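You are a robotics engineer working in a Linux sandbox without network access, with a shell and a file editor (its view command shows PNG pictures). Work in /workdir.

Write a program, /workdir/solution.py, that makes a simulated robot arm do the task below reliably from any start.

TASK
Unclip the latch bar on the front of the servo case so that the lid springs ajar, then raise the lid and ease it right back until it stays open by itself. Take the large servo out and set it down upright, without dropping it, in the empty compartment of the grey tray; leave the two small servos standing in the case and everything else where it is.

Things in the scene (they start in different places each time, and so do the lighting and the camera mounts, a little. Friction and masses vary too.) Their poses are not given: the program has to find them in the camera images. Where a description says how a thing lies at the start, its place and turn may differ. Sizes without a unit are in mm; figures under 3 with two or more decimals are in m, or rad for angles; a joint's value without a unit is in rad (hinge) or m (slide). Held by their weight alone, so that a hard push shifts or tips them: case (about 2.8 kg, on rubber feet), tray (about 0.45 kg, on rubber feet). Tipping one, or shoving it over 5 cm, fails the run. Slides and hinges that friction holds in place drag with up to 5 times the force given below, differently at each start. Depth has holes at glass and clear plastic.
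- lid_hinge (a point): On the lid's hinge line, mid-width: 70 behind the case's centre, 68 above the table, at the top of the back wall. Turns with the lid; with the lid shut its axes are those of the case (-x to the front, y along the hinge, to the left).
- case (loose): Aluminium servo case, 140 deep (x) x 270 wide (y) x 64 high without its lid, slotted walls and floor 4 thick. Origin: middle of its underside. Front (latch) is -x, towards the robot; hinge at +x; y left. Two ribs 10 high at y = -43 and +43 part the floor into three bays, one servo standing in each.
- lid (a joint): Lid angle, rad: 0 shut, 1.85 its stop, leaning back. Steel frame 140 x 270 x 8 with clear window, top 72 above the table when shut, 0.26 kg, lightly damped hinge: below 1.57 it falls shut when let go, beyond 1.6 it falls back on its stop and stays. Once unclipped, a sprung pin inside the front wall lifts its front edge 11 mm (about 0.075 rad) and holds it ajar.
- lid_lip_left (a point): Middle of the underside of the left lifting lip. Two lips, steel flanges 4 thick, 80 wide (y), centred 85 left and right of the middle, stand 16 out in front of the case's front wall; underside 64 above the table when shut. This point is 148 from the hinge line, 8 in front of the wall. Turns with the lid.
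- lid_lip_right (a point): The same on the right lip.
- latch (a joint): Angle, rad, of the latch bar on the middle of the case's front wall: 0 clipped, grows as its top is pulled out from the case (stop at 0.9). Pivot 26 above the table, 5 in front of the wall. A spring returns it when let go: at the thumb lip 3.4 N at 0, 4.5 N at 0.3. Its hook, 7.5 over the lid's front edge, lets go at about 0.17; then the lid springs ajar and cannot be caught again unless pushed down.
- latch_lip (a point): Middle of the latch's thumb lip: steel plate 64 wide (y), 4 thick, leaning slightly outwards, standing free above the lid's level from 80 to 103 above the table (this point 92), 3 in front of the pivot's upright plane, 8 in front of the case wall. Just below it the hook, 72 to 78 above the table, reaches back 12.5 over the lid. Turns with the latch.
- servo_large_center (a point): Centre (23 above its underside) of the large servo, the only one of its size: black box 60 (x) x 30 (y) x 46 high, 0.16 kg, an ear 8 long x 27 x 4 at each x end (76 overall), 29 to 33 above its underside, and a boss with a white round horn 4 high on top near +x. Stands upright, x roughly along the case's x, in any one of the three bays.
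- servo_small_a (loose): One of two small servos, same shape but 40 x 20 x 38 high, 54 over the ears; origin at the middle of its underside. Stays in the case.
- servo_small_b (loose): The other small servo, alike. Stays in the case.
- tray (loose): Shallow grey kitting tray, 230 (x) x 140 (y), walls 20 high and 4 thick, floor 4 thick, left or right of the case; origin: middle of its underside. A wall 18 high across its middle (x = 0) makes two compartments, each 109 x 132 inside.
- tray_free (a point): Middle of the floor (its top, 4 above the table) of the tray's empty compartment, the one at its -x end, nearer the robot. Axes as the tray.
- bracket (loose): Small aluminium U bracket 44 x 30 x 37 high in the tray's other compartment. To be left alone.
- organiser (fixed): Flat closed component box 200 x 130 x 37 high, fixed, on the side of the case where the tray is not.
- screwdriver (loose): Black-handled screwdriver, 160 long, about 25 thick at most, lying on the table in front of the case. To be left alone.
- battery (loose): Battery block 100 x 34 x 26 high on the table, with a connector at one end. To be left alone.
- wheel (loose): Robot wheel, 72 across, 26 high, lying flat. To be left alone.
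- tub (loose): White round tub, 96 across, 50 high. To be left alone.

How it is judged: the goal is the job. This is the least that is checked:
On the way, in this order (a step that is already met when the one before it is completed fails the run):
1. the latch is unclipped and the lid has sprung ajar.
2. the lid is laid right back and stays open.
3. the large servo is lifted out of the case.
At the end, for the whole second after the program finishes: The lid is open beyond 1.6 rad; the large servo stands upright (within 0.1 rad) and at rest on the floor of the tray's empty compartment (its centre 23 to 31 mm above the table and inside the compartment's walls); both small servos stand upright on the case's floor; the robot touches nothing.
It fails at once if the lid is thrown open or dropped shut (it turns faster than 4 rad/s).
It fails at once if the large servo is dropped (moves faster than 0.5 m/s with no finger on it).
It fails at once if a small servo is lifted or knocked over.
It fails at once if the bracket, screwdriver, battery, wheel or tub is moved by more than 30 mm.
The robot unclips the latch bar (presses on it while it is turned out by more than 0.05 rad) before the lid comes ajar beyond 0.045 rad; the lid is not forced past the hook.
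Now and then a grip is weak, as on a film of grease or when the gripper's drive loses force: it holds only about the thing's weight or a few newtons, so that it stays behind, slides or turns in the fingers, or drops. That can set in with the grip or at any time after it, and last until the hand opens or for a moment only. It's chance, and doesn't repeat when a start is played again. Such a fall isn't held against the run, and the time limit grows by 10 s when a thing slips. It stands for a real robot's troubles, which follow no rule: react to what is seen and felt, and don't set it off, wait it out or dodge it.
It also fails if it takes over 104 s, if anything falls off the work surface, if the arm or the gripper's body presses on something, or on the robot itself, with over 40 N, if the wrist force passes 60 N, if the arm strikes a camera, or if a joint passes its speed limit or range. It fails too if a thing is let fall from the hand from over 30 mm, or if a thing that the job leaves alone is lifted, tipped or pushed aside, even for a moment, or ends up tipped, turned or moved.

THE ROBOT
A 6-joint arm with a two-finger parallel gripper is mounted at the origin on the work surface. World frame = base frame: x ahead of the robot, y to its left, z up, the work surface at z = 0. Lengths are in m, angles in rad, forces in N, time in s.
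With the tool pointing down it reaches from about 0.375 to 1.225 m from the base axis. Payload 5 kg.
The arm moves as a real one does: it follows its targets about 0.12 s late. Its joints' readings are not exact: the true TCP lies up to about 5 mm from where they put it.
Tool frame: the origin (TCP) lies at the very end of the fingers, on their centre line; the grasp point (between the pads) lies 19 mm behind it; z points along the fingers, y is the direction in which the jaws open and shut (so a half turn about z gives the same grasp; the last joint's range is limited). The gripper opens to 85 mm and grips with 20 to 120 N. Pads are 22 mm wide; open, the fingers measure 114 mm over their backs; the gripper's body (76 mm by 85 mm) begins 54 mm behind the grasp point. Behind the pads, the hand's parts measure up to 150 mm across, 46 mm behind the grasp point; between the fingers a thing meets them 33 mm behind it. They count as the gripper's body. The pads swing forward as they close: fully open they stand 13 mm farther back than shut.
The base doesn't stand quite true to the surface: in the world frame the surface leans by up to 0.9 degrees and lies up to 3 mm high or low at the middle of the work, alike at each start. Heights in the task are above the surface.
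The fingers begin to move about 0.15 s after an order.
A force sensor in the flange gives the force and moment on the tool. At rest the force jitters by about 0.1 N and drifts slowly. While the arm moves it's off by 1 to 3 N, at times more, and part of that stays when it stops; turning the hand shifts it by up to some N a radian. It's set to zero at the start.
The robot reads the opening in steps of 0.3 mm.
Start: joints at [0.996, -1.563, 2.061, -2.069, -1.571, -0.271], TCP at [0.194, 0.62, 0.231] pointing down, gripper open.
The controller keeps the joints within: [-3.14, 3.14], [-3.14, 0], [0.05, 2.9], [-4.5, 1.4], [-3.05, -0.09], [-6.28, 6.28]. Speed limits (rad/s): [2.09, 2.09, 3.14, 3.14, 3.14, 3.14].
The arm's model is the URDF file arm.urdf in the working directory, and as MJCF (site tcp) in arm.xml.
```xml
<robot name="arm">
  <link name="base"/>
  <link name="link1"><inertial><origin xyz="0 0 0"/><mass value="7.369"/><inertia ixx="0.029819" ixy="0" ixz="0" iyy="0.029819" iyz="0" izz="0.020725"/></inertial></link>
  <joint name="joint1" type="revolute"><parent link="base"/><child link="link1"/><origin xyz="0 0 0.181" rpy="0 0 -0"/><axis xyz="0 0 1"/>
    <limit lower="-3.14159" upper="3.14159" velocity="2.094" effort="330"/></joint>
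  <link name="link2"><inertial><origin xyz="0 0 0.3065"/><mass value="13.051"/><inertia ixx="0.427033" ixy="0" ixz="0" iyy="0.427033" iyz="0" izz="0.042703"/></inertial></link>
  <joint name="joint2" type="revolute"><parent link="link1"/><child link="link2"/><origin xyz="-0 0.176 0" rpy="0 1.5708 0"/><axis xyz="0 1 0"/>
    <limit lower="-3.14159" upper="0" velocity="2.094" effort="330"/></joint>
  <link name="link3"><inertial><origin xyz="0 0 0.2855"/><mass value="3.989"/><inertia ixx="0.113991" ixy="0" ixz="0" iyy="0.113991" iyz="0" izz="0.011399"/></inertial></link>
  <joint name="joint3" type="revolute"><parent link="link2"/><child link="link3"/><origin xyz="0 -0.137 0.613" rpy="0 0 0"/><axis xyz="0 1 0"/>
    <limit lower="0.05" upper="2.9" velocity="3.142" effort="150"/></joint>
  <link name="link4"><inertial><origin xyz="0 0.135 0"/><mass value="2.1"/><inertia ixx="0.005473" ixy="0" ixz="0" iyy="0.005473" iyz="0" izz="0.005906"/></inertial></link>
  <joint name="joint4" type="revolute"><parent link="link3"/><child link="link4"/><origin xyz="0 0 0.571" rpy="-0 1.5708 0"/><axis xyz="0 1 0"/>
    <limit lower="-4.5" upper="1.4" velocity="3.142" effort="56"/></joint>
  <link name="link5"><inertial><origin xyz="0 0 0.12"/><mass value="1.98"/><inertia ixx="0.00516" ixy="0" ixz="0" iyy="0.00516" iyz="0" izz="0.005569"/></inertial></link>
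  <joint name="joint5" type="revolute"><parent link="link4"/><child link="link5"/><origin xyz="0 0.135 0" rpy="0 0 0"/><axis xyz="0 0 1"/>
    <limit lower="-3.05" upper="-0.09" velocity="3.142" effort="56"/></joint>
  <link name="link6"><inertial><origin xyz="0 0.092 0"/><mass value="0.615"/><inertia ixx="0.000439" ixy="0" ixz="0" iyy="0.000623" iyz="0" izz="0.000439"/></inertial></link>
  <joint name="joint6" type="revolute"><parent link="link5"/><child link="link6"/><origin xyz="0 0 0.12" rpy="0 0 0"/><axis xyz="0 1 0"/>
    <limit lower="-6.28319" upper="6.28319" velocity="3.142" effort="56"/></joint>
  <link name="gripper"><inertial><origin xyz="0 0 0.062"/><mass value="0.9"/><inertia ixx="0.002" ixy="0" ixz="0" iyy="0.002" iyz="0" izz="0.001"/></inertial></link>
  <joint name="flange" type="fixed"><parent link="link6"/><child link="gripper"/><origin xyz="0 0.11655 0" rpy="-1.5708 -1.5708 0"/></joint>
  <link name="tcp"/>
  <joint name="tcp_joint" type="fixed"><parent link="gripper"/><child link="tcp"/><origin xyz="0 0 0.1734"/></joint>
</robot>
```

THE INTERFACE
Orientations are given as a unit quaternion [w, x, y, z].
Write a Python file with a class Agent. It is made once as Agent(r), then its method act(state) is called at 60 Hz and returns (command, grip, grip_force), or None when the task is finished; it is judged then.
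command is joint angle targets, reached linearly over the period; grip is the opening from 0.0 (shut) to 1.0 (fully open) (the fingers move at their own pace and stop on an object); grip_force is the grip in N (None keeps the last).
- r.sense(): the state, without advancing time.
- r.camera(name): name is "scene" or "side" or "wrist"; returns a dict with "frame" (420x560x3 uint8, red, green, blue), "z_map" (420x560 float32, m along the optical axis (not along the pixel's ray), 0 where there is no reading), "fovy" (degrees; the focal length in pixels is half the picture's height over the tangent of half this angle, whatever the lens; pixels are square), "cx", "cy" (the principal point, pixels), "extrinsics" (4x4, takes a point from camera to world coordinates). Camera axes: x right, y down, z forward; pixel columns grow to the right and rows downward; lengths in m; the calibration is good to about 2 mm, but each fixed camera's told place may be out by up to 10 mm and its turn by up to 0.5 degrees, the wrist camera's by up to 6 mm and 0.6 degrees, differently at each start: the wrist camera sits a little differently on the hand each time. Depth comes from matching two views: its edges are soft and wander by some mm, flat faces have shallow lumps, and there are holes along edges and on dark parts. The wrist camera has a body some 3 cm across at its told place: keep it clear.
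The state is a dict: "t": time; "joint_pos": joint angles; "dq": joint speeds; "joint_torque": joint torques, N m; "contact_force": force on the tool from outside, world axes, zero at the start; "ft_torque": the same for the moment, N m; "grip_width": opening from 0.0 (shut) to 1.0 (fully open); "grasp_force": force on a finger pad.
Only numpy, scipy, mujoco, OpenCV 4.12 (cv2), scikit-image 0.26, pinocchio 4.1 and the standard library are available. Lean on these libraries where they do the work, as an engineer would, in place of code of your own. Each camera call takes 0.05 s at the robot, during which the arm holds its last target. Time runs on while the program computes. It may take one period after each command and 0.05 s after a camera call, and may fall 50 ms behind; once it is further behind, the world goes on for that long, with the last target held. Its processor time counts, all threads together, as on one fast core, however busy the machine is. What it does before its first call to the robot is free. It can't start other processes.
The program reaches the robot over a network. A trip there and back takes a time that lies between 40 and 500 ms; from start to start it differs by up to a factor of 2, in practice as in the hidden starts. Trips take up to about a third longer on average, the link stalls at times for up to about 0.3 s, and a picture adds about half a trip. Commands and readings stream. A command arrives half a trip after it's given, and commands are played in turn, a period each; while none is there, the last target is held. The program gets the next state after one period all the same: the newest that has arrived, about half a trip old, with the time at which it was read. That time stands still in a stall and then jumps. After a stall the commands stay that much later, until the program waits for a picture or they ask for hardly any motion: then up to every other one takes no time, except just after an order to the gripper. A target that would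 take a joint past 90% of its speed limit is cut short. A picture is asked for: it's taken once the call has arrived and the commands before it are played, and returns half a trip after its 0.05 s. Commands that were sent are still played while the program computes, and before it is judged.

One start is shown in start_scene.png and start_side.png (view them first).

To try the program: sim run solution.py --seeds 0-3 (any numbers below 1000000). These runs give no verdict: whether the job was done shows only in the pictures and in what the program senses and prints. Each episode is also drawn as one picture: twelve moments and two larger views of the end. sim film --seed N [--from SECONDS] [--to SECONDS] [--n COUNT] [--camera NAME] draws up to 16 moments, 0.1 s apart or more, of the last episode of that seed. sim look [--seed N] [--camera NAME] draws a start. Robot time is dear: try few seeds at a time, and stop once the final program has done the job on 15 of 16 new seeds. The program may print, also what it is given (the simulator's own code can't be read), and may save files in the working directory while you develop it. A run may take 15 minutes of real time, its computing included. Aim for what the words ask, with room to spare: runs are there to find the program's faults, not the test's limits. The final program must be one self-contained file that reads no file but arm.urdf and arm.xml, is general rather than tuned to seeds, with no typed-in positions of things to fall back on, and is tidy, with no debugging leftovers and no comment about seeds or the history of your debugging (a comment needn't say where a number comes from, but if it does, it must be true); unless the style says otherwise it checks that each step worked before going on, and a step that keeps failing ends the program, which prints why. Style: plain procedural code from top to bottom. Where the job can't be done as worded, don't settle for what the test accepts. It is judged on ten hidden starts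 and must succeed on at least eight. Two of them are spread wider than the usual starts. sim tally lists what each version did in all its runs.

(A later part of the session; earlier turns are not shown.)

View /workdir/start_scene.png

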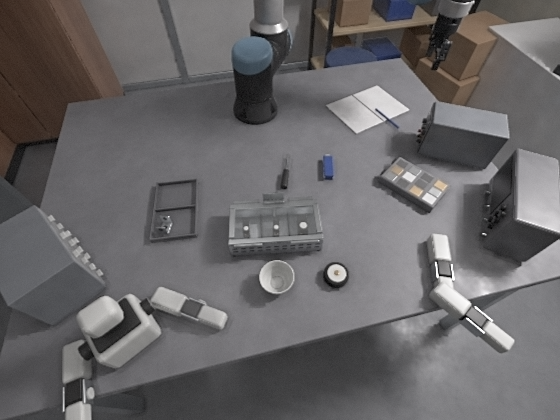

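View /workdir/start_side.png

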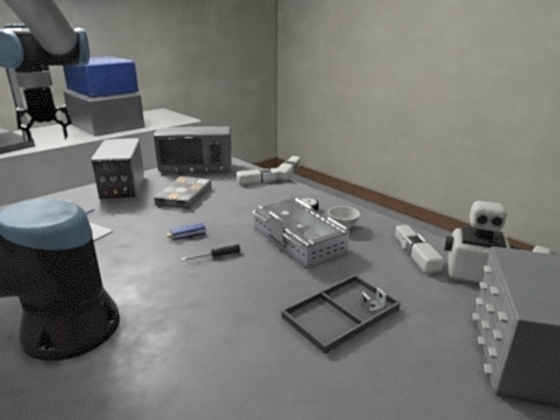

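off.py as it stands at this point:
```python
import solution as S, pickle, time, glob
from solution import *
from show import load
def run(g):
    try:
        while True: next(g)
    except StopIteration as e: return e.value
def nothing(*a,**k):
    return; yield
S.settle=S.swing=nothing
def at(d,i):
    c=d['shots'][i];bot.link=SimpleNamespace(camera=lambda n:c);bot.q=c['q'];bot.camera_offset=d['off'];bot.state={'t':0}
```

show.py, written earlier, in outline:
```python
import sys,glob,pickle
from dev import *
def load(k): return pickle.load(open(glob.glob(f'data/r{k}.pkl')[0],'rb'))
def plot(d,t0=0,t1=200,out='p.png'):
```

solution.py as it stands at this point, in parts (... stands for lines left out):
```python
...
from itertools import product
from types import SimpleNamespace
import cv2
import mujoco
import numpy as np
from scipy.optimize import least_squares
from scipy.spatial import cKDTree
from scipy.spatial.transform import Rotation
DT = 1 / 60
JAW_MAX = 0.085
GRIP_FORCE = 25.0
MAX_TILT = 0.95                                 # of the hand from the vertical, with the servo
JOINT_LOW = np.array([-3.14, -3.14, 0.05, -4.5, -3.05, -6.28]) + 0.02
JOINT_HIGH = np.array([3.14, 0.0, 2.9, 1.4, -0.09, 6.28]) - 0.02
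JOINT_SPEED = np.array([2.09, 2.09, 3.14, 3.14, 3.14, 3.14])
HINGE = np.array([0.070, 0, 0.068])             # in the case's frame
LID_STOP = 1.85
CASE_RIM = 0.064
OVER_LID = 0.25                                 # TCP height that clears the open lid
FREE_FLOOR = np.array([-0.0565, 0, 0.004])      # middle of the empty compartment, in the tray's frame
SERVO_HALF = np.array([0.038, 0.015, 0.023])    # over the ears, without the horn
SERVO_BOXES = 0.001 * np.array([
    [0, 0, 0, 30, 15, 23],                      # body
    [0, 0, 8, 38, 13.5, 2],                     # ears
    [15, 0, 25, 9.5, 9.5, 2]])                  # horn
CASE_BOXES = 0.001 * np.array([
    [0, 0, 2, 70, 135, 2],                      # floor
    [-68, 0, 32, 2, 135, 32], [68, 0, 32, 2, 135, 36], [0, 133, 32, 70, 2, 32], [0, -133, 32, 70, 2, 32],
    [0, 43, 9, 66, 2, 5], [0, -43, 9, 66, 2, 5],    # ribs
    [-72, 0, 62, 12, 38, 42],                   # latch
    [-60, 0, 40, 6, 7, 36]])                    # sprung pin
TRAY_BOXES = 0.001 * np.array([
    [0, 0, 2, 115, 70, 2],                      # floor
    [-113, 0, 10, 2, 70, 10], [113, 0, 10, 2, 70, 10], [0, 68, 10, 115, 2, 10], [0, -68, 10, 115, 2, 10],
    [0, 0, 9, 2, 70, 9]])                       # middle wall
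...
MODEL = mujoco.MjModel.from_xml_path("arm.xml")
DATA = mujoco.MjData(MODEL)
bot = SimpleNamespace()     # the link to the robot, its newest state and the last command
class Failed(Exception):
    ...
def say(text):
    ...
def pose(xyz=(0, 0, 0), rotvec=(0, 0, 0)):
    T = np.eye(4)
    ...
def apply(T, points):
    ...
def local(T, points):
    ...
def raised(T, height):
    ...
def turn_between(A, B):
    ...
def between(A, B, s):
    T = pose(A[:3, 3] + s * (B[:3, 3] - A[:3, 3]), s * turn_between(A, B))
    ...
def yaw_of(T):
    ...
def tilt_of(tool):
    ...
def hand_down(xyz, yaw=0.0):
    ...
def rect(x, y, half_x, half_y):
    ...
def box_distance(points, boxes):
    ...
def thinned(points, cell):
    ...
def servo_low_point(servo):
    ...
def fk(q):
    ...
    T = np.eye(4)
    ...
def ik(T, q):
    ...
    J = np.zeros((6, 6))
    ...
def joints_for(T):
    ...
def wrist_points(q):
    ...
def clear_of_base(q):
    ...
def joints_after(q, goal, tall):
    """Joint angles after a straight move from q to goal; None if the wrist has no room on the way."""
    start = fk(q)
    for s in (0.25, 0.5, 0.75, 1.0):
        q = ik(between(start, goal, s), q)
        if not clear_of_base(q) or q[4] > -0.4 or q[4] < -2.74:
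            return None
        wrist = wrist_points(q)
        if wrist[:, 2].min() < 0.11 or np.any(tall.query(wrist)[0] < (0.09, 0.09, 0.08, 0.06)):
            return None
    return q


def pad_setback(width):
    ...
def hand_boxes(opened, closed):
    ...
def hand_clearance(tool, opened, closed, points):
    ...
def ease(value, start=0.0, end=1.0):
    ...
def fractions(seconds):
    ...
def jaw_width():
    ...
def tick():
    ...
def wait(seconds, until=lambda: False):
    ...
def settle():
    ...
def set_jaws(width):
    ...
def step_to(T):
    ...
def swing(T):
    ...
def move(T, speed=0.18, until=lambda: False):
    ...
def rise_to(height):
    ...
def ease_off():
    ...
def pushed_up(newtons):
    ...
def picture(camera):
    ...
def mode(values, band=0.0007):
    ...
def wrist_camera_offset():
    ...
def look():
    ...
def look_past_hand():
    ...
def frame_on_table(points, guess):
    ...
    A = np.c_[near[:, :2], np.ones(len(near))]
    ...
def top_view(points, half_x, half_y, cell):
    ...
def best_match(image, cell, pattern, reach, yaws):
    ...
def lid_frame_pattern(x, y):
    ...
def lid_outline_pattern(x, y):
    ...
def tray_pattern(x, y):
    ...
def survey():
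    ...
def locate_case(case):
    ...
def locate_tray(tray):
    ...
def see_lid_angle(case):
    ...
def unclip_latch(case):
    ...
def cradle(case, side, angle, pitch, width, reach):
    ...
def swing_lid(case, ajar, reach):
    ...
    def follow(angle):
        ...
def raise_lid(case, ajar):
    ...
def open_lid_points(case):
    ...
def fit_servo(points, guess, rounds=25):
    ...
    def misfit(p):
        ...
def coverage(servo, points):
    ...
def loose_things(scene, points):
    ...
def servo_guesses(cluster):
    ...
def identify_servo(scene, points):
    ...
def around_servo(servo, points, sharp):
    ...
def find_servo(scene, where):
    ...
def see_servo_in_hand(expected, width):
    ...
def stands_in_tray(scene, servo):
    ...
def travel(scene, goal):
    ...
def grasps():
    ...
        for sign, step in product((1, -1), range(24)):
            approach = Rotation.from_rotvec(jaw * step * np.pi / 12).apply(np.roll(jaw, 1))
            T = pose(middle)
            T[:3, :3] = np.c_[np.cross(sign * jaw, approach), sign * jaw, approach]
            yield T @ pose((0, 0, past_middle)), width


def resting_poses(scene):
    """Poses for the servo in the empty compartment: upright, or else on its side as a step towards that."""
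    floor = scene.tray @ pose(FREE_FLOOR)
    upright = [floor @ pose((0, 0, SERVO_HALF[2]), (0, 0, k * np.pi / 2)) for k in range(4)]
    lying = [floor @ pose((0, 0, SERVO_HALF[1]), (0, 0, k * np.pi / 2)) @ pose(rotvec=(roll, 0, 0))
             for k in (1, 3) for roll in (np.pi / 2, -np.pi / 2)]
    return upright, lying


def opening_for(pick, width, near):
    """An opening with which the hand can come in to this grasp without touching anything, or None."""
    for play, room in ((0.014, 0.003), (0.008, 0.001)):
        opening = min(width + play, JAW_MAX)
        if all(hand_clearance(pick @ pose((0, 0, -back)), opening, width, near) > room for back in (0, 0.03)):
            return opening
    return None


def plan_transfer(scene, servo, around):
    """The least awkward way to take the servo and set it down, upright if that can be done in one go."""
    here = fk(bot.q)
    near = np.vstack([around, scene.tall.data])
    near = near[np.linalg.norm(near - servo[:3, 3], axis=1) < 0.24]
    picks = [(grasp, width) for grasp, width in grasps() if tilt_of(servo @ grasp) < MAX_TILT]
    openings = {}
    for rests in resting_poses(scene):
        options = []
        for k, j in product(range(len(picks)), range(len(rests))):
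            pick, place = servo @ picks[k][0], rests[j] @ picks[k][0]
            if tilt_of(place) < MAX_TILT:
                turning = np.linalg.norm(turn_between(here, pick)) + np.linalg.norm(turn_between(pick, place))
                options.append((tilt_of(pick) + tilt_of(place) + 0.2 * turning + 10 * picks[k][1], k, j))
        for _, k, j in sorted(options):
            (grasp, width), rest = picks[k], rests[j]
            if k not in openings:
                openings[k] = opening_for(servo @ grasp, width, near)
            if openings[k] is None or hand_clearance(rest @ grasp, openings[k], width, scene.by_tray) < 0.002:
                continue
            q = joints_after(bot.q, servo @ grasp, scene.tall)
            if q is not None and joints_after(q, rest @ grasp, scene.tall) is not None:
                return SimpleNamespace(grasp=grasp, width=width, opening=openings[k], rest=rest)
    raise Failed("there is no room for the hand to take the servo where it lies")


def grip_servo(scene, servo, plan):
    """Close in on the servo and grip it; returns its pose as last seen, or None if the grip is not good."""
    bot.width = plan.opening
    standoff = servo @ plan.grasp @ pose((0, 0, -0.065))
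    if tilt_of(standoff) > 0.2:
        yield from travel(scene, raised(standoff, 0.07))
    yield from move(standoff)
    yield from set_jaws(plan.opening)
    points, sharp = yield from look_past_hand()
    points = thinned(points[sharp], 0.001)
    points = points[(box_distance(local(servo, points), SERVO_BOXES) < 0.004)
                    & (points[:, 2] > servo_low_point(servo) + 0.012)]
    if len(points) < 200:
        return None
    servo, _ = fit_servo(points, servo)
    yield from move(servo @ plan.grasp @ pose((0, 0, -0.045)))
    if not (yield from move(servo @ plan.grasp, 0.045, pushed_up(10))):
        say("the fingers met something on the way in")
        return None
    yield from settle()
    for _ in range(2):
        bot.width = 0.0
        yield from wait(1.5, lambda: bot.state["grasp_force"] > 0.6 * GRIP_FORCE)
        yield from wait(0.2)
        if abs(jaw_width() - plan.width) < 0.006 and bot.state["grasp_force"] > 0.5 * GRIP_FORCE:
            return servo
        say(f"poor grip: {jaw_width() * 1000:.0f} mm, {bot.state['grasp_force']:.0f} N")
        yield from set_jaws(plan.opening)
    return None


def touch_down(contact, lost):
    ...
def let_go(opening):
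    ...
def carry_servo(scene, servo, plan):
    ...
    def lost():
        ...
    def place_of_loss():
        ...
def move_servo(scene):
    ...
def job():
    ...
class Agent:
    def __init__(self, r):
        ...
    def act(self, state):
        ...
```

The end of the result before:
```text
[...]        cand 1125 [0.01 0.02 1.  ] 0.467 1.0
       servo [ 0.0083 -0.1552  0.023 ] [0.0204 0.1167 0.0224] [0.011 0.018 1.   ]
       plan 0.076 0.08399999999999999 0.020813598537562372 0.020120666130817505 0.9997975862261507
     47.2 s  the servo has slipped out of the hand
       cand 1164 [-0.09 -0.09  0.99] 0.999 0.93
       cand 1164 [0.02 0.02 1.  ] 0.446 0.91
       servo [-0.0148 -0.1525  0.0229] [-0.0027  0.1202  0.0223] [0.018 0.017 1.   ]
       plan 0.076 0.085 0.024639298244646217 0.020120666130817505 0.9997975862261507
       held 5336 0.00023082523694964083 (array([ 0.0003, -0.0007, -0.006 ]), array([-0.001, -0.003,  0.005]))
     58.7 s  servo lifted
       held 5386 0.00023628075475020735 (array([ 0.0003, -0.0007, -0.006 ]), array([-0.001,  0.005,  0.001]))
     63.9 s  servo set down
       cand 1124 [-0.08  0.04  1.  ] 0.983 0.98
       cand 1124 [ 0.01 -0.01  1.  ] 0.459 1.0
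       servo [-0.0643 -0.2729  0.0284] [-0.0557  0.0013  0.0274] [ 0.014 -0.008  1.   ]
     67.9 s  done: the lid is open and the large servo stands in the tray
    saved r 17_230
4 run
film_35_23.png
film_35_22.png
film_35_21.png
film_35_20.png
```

```bash
cd /workdir; cat >> off.py <<'E'
def mkscene(d):
    at(d,1);case,tray,tall=survey();at(d,2);case=run(locate_case(case))
    at(d,5);tray,bt=run(locate_tray(tray))
    tall=np.vstack([tall,open_lid_points(case)]);bt=np.vstack([bt,tall]);ic=rect(*local(case,bt)[:,:2].T,.066,.131)
    sc=SimpleNamespace(case=case,tray=tray,tall=cKDTree(tall),by_tray=bt,fixtures=bt[~ic])
    at(d,6);p,s=run(look_past_hand());sv=identify_servo(sc,p[s]);sc.fixtures=np.vstack([sc.fixtures,around_servo(sv,p,s)])
    return sc
E
cat > t3.py <<'E'
from off import *
from show import plot,shots
import io,contextlib
for key,i in (('18_452',9),('15_644',9)):
    d=load(key)
    with contextlib.redirect_stdout(io.StringIO()):
        sc=mkscene(d);at(d,i);p,s=run(look_past_hand());sv=identify_servo(sc,p[s]);ar=around_servo(sv,p,s)
    near=np.vstack([ar,sc.tall.data]);print(key,sv.round(3))
    for g,w in grasps():
        T=sv@g
        if tilt_of(T)<MAX_TILT:
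            o=min(w+.014,.085);q=local(T,near);dd=box_distance(q,hand_boxes(o,w));k=dd.argmin()
            print(w,'tilt %.2f'%tilt_of(T),T[:3,2].round(1),'room %.4f'%dd[k],q[k].round(3),'arm',joints_after(bot.q,T,sc.tall) is not None,[(round(tilt_of(r@g),2),round(hand_clearance(r@g,o,w,sc.by_tray),4),joints_after(bot.q,r@g,sc.tall) is not None) for r in resting_poses(sc)[0] if tilt_of(r@g)<MAX_TILT])
a=load('18_452');b=load('15_644');c=load('17_230');print([(i,round(x['t'],1)) for i,x in enumerate(c['shots'])])
shots(dict(shots=[a['shots'][9],a['shots'][10],b['shots'][9]]+c['shots'][9:14]),range(8));plot(c,38,66)
E
OMP_NUM_THREADS=1 python t3.py | sed 's/np.float64//g'
```

View /workdir/v.png

View /workdir/p.png

```text
18_452 [[ 0.996  0.025 -0.09   0.399]
 [ 0.09  -0.004  0.996  0.328]
 [ 0.024 -1.    -0.006  0.02 ]
 [ 0.     0.     0.     1.   ]]
0.076 tilt 0.03 [ 0. -0. -1.] room -0.0024 [ 0.005  0.047 -0.012] arm True []
0.076 tilt 0.26 [ 0.   0.3 -1. ] room -0.0027 [-0.005  0.048 -0.013] arm True []
0.076 tilt 0.52 [-0.   0.5 -0.9] room -0.0027 [-0.005  0.048 -0.014] arm True []
0.076 tilt 0.78 [-0.   0.7 -0.7] room -0.0032 [-0.008  0.047 -0.014] arm True []
0.076 tilt 0.79 [ 0.1 -0.7 -0.7] room -0.0045 [ 0.006  0.046 -0.017] arm False [((0.78), (0.0086), True), ((0.76), (0.0158), True), ((0.79), (0.0087), True), ((0.81), (0.017), True)]
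0.076 tilt 0.53 [ 0.1 -0.5 -0.9] room -0.0042 [ 0.007  0.046 -0.015] arm True []
0.076 tilt 0.27 [ 0.  -0.3 -1. ] room -0.0036 [ 0.006  0.047 -0.014] arm True []
0.076 tilt 0.03 [ 0. -0. -1.] room -0.0024 [-0.005 -0.047 -0.012] arm True []
0.076 tilt 0.26 [ 0.   0.3 -1. ] room -0.0027 [ 0.005 -0.048 -0.013] arm True []
0.076 tilt 0.52 [-0.   0.5 -0.9] room -0.0027 [ 0.005 -0.048 -0.014] arm True []
0.076 tilt 0.78 [-0.   0.7 -0.7] room -0.0032 [ 0.008 -0.047 -0.014] arm True []
0.076 tilt 0.79 [ 0.1 -0.7 -0.7] room -0.0045 [-0.006 -0.046 -0.017] arm False [((0.78), (0.0086), True), ((0.76), (0.0146), True), ((0.79), (0.0087), True), ((0.81), (0.017), True)]
0.076 tilt 0.53 [ 0.1 -0.5 -0.9] room -0.0042 [-0.007 -0.046 -0.015] arm True []
0.076 tilt 0.27 [ 0.  -0.3 -1. ] room -0.0036 [-0.006 -0.047 -0.014] arm True []
0.05 tilt 0.81 [ 0.7  0.1 -0.7] room 0.0032 [ 0.013 -0.031 -0.   ] arm True []
0.05 tilt 0.55 [ 0.5  0.  -0.9] room 0.0047 [ 0.013 -0.031  0.001] arm True []
0.05 tilt 0.29 [ 0.3  0.  -1. ] room 0.0074 [ 0.01  -0.031  0.004] arm True []
0.05 tilt 0.03 [ 0. -0. -1.] room 0.0096 [ 0.007 -0.031  0.007] arm True []
0.05 tilt 0.24 [-0.2 -0.  -1. ] room 0.0069 [-0.013  0.028  0.003] arm True []
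0.05 tilt 0.50 [-0.5 -0.  -0.9] room 0.0049 [-0.013  0.029  0.001] arm True []
0.05 tilt 0.76 [-0.7 -0.1 -0.7] room 0.0005 [-0.037 -0.01  -0.072] arm True []
0.05 tilt 0.81 [ 0.7  0.1 -0.7] room 0.0032 [-0.013  0.031 -0.   ] arm True []
0.05 tilt 0.55 [ 0.5  0.  -0.9] room 0.0047 [-0.013  0.031  0.001] arm True []
0.05 tilt 0.29 [ 0.3  0.  -1. ] room 0.0074 [-0.01   0.031  0.004] arm True []
0.05 tilt 0.03 [ 0. -0. -1.] room 0.0096 [-0.007  0.031  0.007] arm True []
0.05 tilt 0.24 [-0.2 -0.  -1. ] room 0.0069 [ 0.013 -0.028  0.003] arm True []
0.05 tilt 0.50 [-0.5 -0.  -0.9] room 0.0049 [ 0.013 -0.029  0.001] arm True []
0.05 tilt 0.76 [-0.7 -0.1 -0.7] room 0.0005 [ 0.037  0.01  -0.072] arm True []
15_644 [[-0.595 -0.016 -0.804  0.816]
 [-0.803 -0.019  0.595  0.114]
 [-0.025  1.    -0.002  0.019]
 [ 0.     0.     0.     1.   ]]
0.076 tilt 0.78 [-0.6  0.4 -0.7] room -0.0001 [ 0.011  0.046 -0.01 ] arm False []
0.076 tilt 0.52 [-0.4  0.3 -0.9] room 0.0007 [ 0.01  -0.047 -0.009] arm False []
0.076 tilt 0.26 [-0.2  0.2 -1. ] room 0.0032 [ 0.009 -0.047 -0.007] arm False []
0.076 tilt 0.03 [ 0.  0. -1.] room 0.0051 [ 0.006 -0.047 -0.005] arm False []
0.076 tilt 0.26 [ 0.2 -0.1 -1. ] room -0.0049 [-0.015  0.071 -0.103] arm True []
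0.076 tilt 0.53 [ 0.4 -0.3 -0.9] room -0.0094 [ 0.005  0.066 -0.094] arm True []
0.076 tilt 0.79 [ 0.6 -0.4 -0.7] room -0.0066 [ 0.013  0.068 -0.087] arm True [((0.77), (0.0084), True), ((0.8), (0.0172), True), ((0.8), (0.0083), True), ((0.77), (0.0147), True)]
0.076 tilt 0.78 [-0.6  0.4 -0.7] room -0.0001 [-0.011 -0.046 -0.01 ] arm False []
0.076 tilt 0.52 [-0.4  0.3 -0.9] room 0.0007 [-0.01   0.047 -0.009] arm False []
0.076 tilt 0.26 [-0.2  0.2 -1. ] room 0.0032 [-0.009  0.047 -0.007] arm False []
0.076 tilt 0.03 [ 0.  0. -1.] room 0.0051 [-0.006  0.047 -0.005] arm False []
0.076 tilt 0.26 [ 0.2 -0.1 -1. ] room -0.0049 [ 0.015 -0.071 -0.103] arm True []
0.076 tilt 0.53 [ 0.4 -0.3 -0.9] room -0.0094 [-0.005 -0.066 -0.094] arm True []
0.076 tilt 0.79 [ 0.6 -0.4 -0.7] room -0.0074 [ 0.087 -0.    -0.127] arm True [((0.77), (0.0084), True), ((0.8), (0.0172), True), ((0.8), (0.0083), True), ((0.77), (0.0159), True)]
0.05 tilt 0.81 [ 0.4  0.6 -0.7] room -0.0254 [ 0.013  0.017 -0.153] arm False []
0.05 tilt 0.55 [ 0.3  0.4 -0.9] room -0.0228 [ 0.014  0.02  -0.157] arm False []
0.05 tilt 0.29 [ 0.2  0.2 -1. ] room -0.0215 [ 0.07   0.013 -0.148] arm False []
0.05 tilt 0.03 [ 0.  0. -1.] room -0.0166 [ 0.078  0.016 -0.153] arm False []
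0.05 tilt 0.24 [-0.1 -0.2 -1. ] room -0.0070 [ 0.088  0.027 -0.14 ] arm False []
0.05 tilt 0.50 [-0.3 -0.4 -0.9] room -0.0079 [-0.     0.036 -0.023] arm False []
0.05 tilt 0.76 [-0.4 -0.6 -0.7] room -0.0079 [-0.     0.038 -0.023] arm True []
0.05 tilt 0.81 [ 0.4  0.6 -0.7] room -0.0254 [-0.013 -0.017 -0.153] arm False []
0.05 tilt 0.55 [ 0.3  0.4 -0.9] room -0.0228 [-0.014 -0.02  -0.157] arm False []
0.05 tilt 0.29 [ 0.2  0.2 -1. ] room -0.0166 [-0.017 -0.026 -0.163] arm False []
0.05 tilt 0.03 [ 0.  0. -1.] room -0.0066 [ 0.003 -0.032 -0.022] arm False []
0.05 tilt 0.24 [-0.1 -0.2 -1. ] room -0.0069 [ 0.003  0.032 -0.018] arm False []
0.05 tilt 0.50 [-0.3 -0.4 -0.9] room -0.0079 [ 0.    -0.036 -0.023] arm False []
0.05 tilt 0.76 [-0.4 -0.6 -0.7] room -0.0079 [ 0.    -0.038 -0.023] arm True []
[(0, 0.0), (1, 0.0), (2, 4.7), (3, 10.2), (4, 27.3), (5, 28.9), (6, 31.0), (7, 32.5), (8, 36.7), (9, 40.9), (10, 43.7), (11, 51.7), (12, 54.5), (13, 58.7), (14, 60.9), (15, 67.9)]
```

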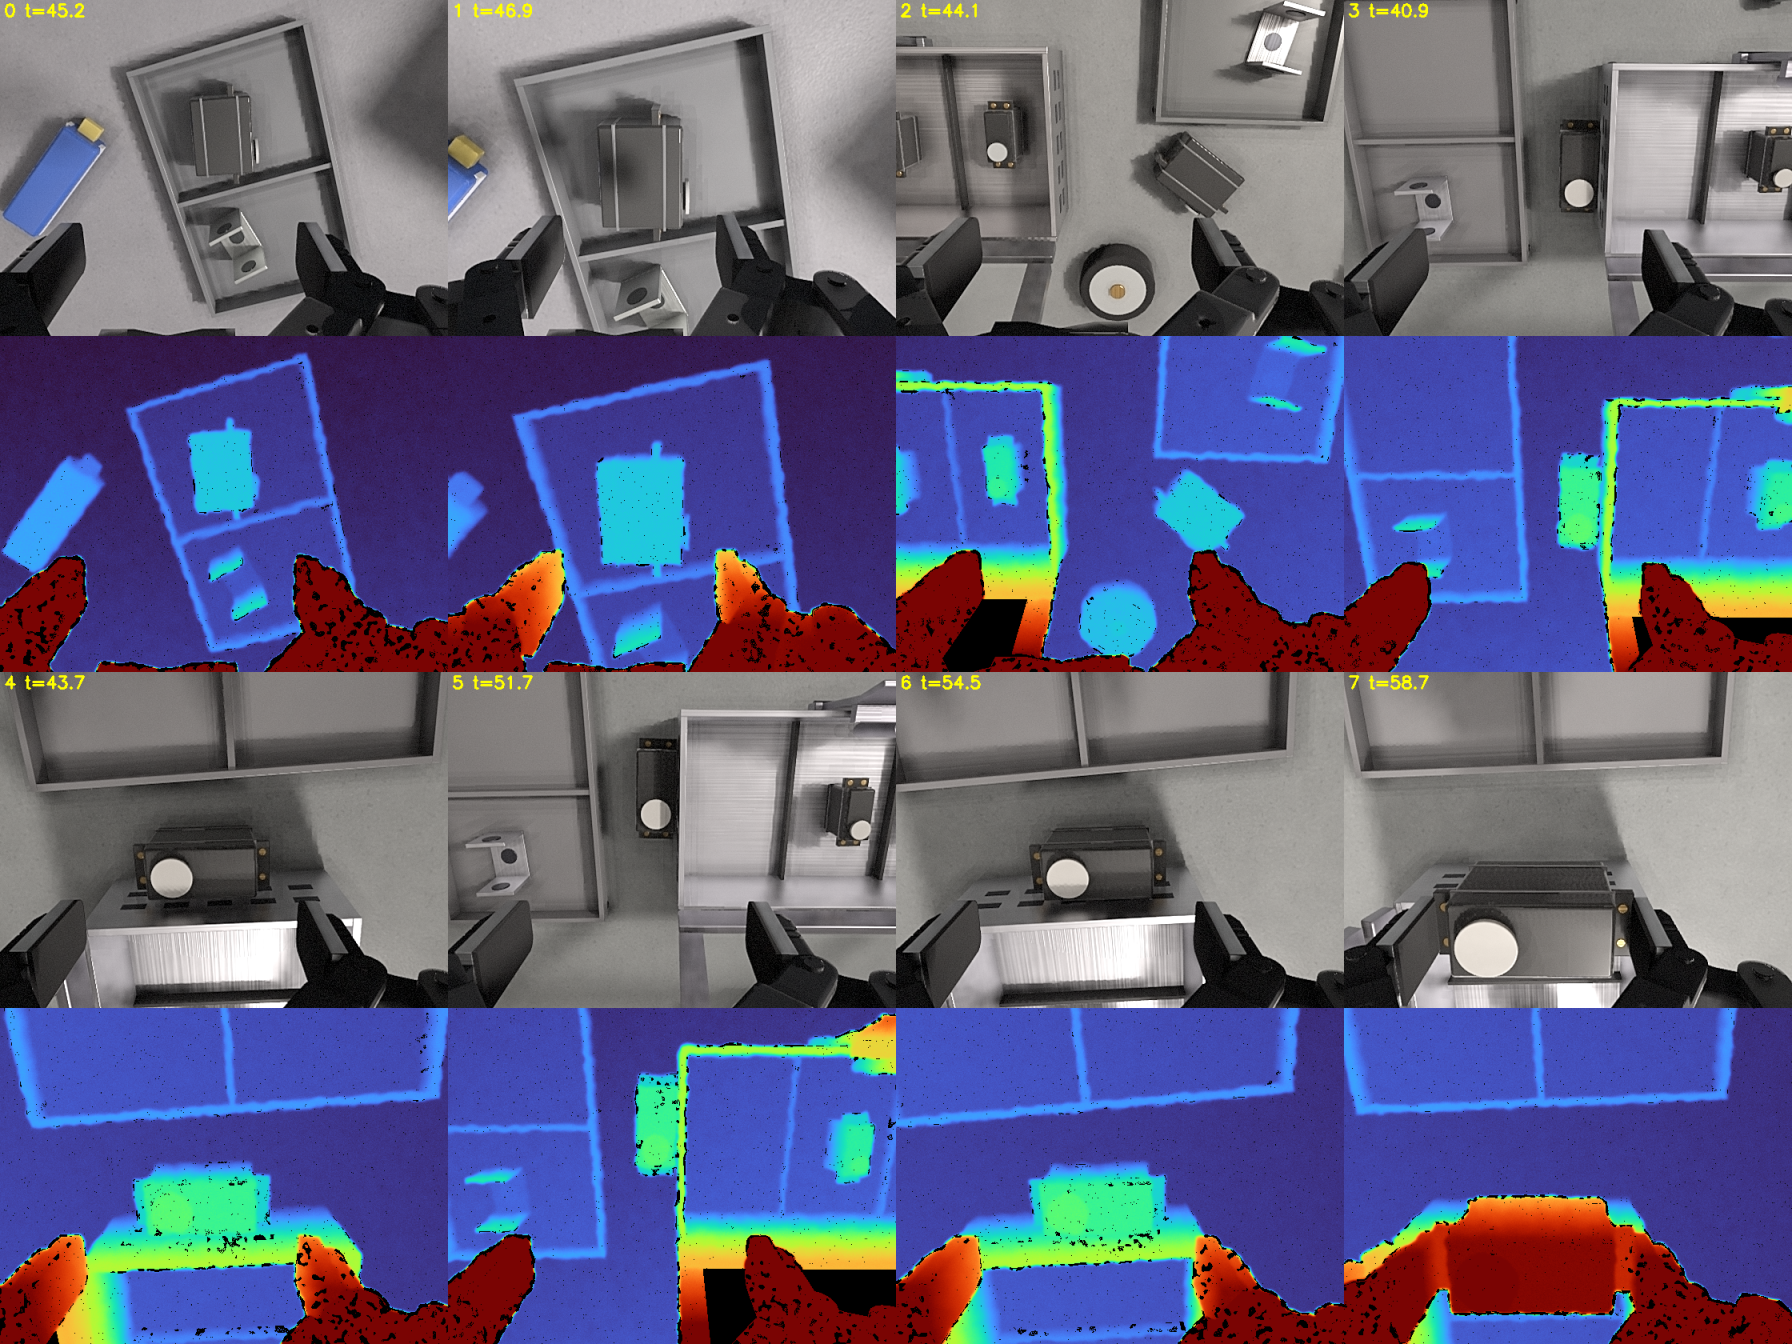

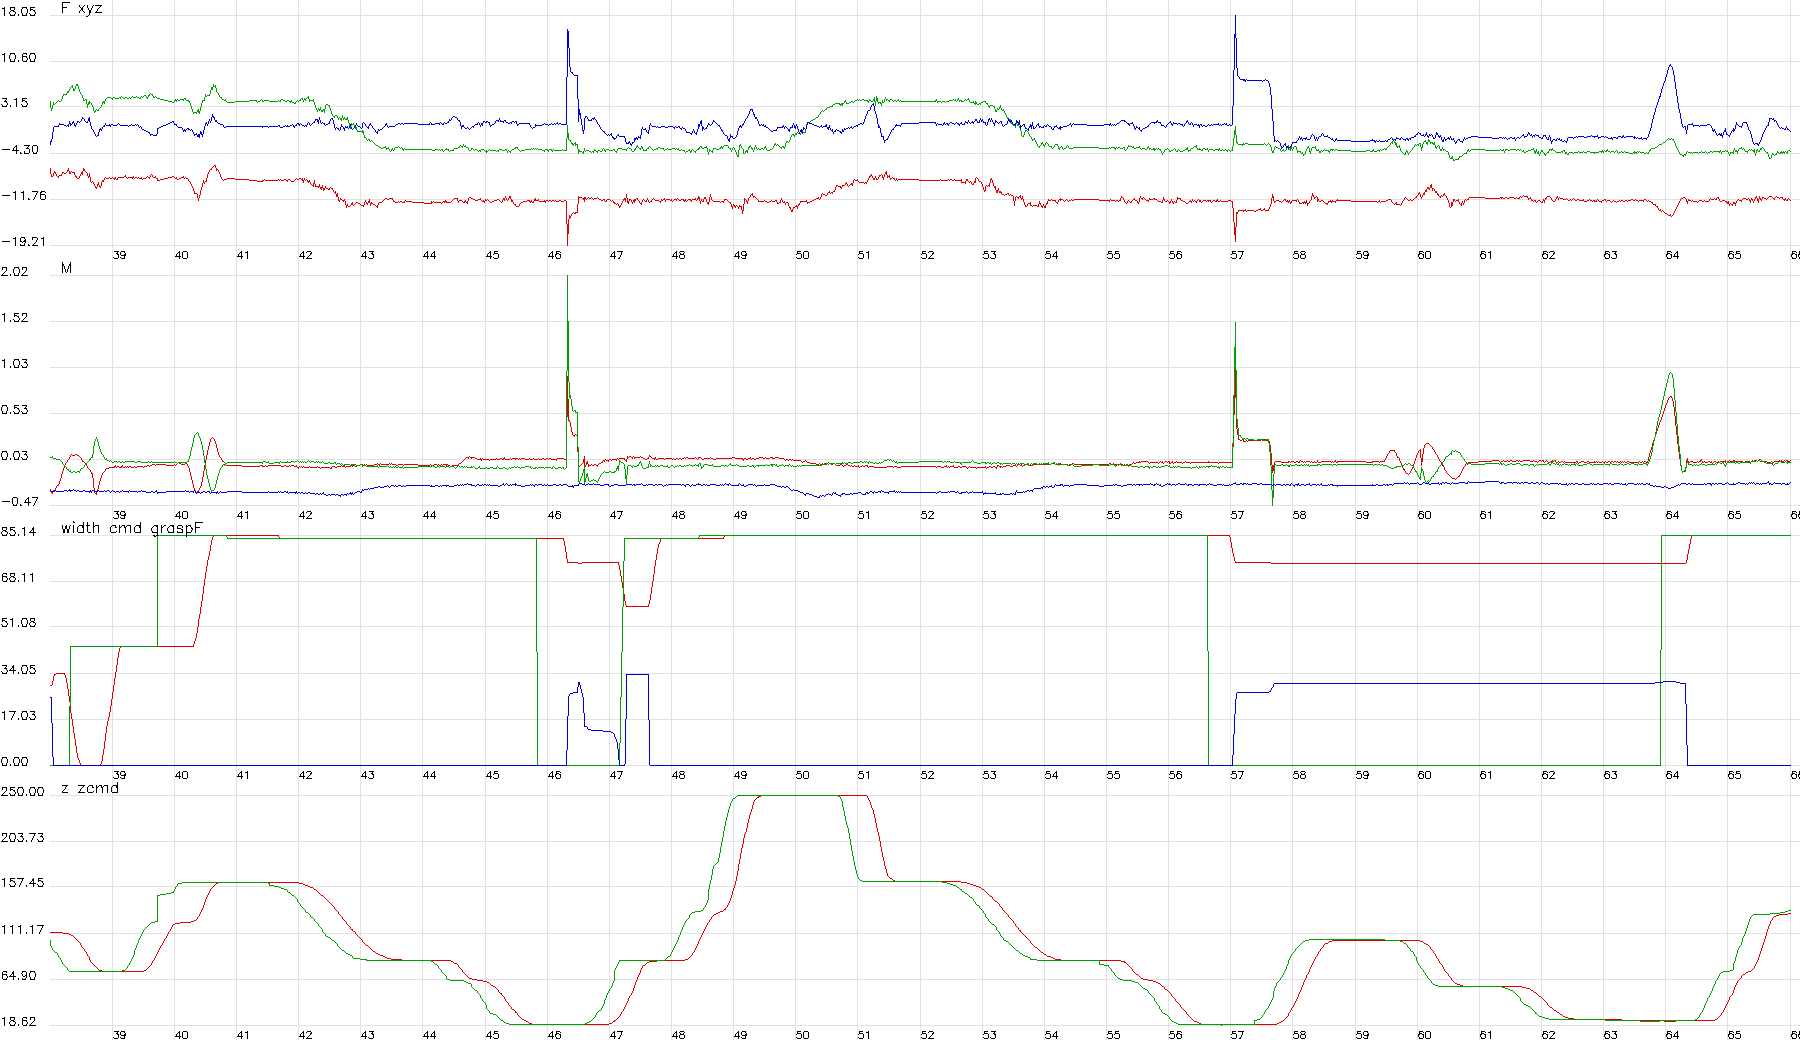

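```bash
cd /workdir; python - <<'E'
s=open('solution.py').read()
i=s.index("def resting_poses");j=s.index("def opening_for")
s=s[:i]+s[j:]
i=s.index("def plan_transfer");j=s.index("def grip_servo")
s=s[:i]+'''def transfers(scene, q, servo, around, rests):
    """Ways to take the servo and set it down in one of the poses `rests`, the least awkward first."""
    here = fk(q)
    near = np.vstack([around, scene.tall.data])
    near = near[np.linalg.norm(near - servo[:3, 3], axis=1) < 0.24]
    picks = [(grasp, width) for grasp, width in GRASPS if tilt_of(servo @ grasp) < MAX_TILT]
    options, openings = [], {}
    for k, j in product(range(len(picks)), range(len(rests))):
        pick, place = servo @ picks[k][0], rests[j] @ picks[k][0]
        if tilt_of(place) < MAX_TILT:
            turning = np.linalg.norm(turn_between(here, pick)) + np.linalg.norm(turn_between(pick, place))
            options.append((tilt_of(pick) + tilt_of(place) + 0.2 * turning + 10 * picks[k][1], k, j))
    for _, k, j in sorted(options):
        (grasp, width), rest = picks[k], rests[j]
        if k not in openings:
            openings[k] = opening_for(servo @ grasp, width, near)
        if openings[k] is None or hand_clearance(rest @ grasp, openings[k], width, scene.by_tray) < 0.002:
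            continue
        at_pick = joints_after(q, servo @ grasp, scene.tall)
        if at_pick is not None and joints_after(at_pick, rest @ grasp, scene.tall) is not None:
            yield SimpleNamespace(grasp=grasp, width=width, opening=openings[k], rest=rest)


def plan_transfer(scene, servo, around):
    """A way to stand the servo in the compartment, or else to lay it there so that it can be stood up next."""
    floor = scene.tray @ pose(FREE_FLOOR)
    upright = [floor @ pose((0, 0, SERVO_HALF[2]), (0, 0, k * np.pi / 2)) for k in range(4)]
    plan = next(transfers(scene, bot.q, servo, around, upright), None)
    if plan is None:
        above = joints_for(floor @ hand_down((0, 0, 0.16)))
        lying = [floor @ pose((0, 0, SERVO_HALF[1]), (0, 0, k * np.pi / 6)) @ pose(rotvec=(np.pi / 2, 0, 0))
                 for k in range(12)]
        lying = [rest for rest in lying if next(transfers(scene, above, rest, scene.by_tray, upright), None)]
        lying += [rest @ pose(rotvec=(0, 0, np.pi)) for rest in lying]
        plan = next(transfers(scene, bot.q, servo, around, lying), None)
    if plan is None:
        raise Failed("there is no room for the hand to take the servo where it lies")
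    return plan


'''+s[j:]
s=s.replace("def opening_for","GRASPS = list(grasps())\n\n\ndef opening_for")
s=s.replace("(0.09, 0.09, 0.08, 0.06)","(0.085, 0.085, 0.07, 0.05)")
open('solution.py','w').write(s)
E
cat > t4.py <<'E'
from off import *
import io,contextlib
for key,i in (('18_452',9),('18_452',13),('15_644',9)):
    d=load(key)
    with contextlib.redirect_stdout(io.StringIO()):
        sc=mkscene(d);at(d,i);p,s=run(look_past_hand());sv=identify_servo(sc,p[s]);ar=around_servo(sv,p,s)
    t=time.process_time()
    try: pl=plan_transfer(sc,sv,ar);print(key,pl.width,tilt_of(sv@pl.grasp),tilt_of(pl.rest@pl.grasp),(np.linalg.inv(sc.tray)@pl.rest)[:3,2].round(2))
    except Failed as e: print(e)
    print(time.process_time()-t)
for f in sorted(glob.glob('data/r*_*.pkl'))[:]:
    d=pickle.load(open(f,'rb'))
    try:
        with contextlib.redirect_stdout(io.StringIO()): sc=mkscene(d)
    except Exception as e: continue
    floor=sc.tray@pose(FREE_FLOOR);up=[floor @ pose((0, 0, SERVO_HALF[2]), (0, 0, k * np.pi / 2)) for k in range(4)]
    above = joints_for(floor @ hand_down((0, 0, 0.16)))
    print(f,floor[:2,3].round(2),''.join('Y' if next(transfers(sc,above,floor @ pose((0, 0, SERVO_HALF[1]), (0, 0, k * np.pi / 6)) @ pose(rotvec=(np.pi / 2, 0, 0)),sc.by_tray,up),None) else '.' for k in range(12)))
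E
OMP_NUM_THREADS=1 python t4.py
```

```text
18_452 0.05 0.02506183573765855 0.02147960881983715 [0. 1. 0.]
0.942382845
18_452 0.05 0.015147731423489234 0.02147960881983715 [ 0.5  -0.87  0.  ]
0.9345306640000004
there is no room for the hand to take the servo where it lies
1.4242618880000002
data/r11_193.pkl [0.47 0.39] YYYYYYY.YYYY
data/r12_855.pkl [ 0.38 -0.45] .YYYYYYYYYYY
data/r13_100.pkl [ 0.47 -0.37] Y.YYY.YYYYYY
data/r14_499.pkl [0.37 0.45] ...Y.....YYY
data/r15_644.pkl [0.52 0.29] Y.YY..YYYYYY
data/r16_18.pkl [0.46 0.31] Y..YY.YYYYYY
data/r17_230.pkl [ 0.46 -0.26] Y..Y..YYYYYY
data/r18_452.pkl [0.39 0.34] YY....YYYY.Y
data/r6_664.pkl [ 0.49 -0.44] ...Y........
data/r8_139.pkl [0.55 0.3 ] Y.YYY.YYYYY.
```

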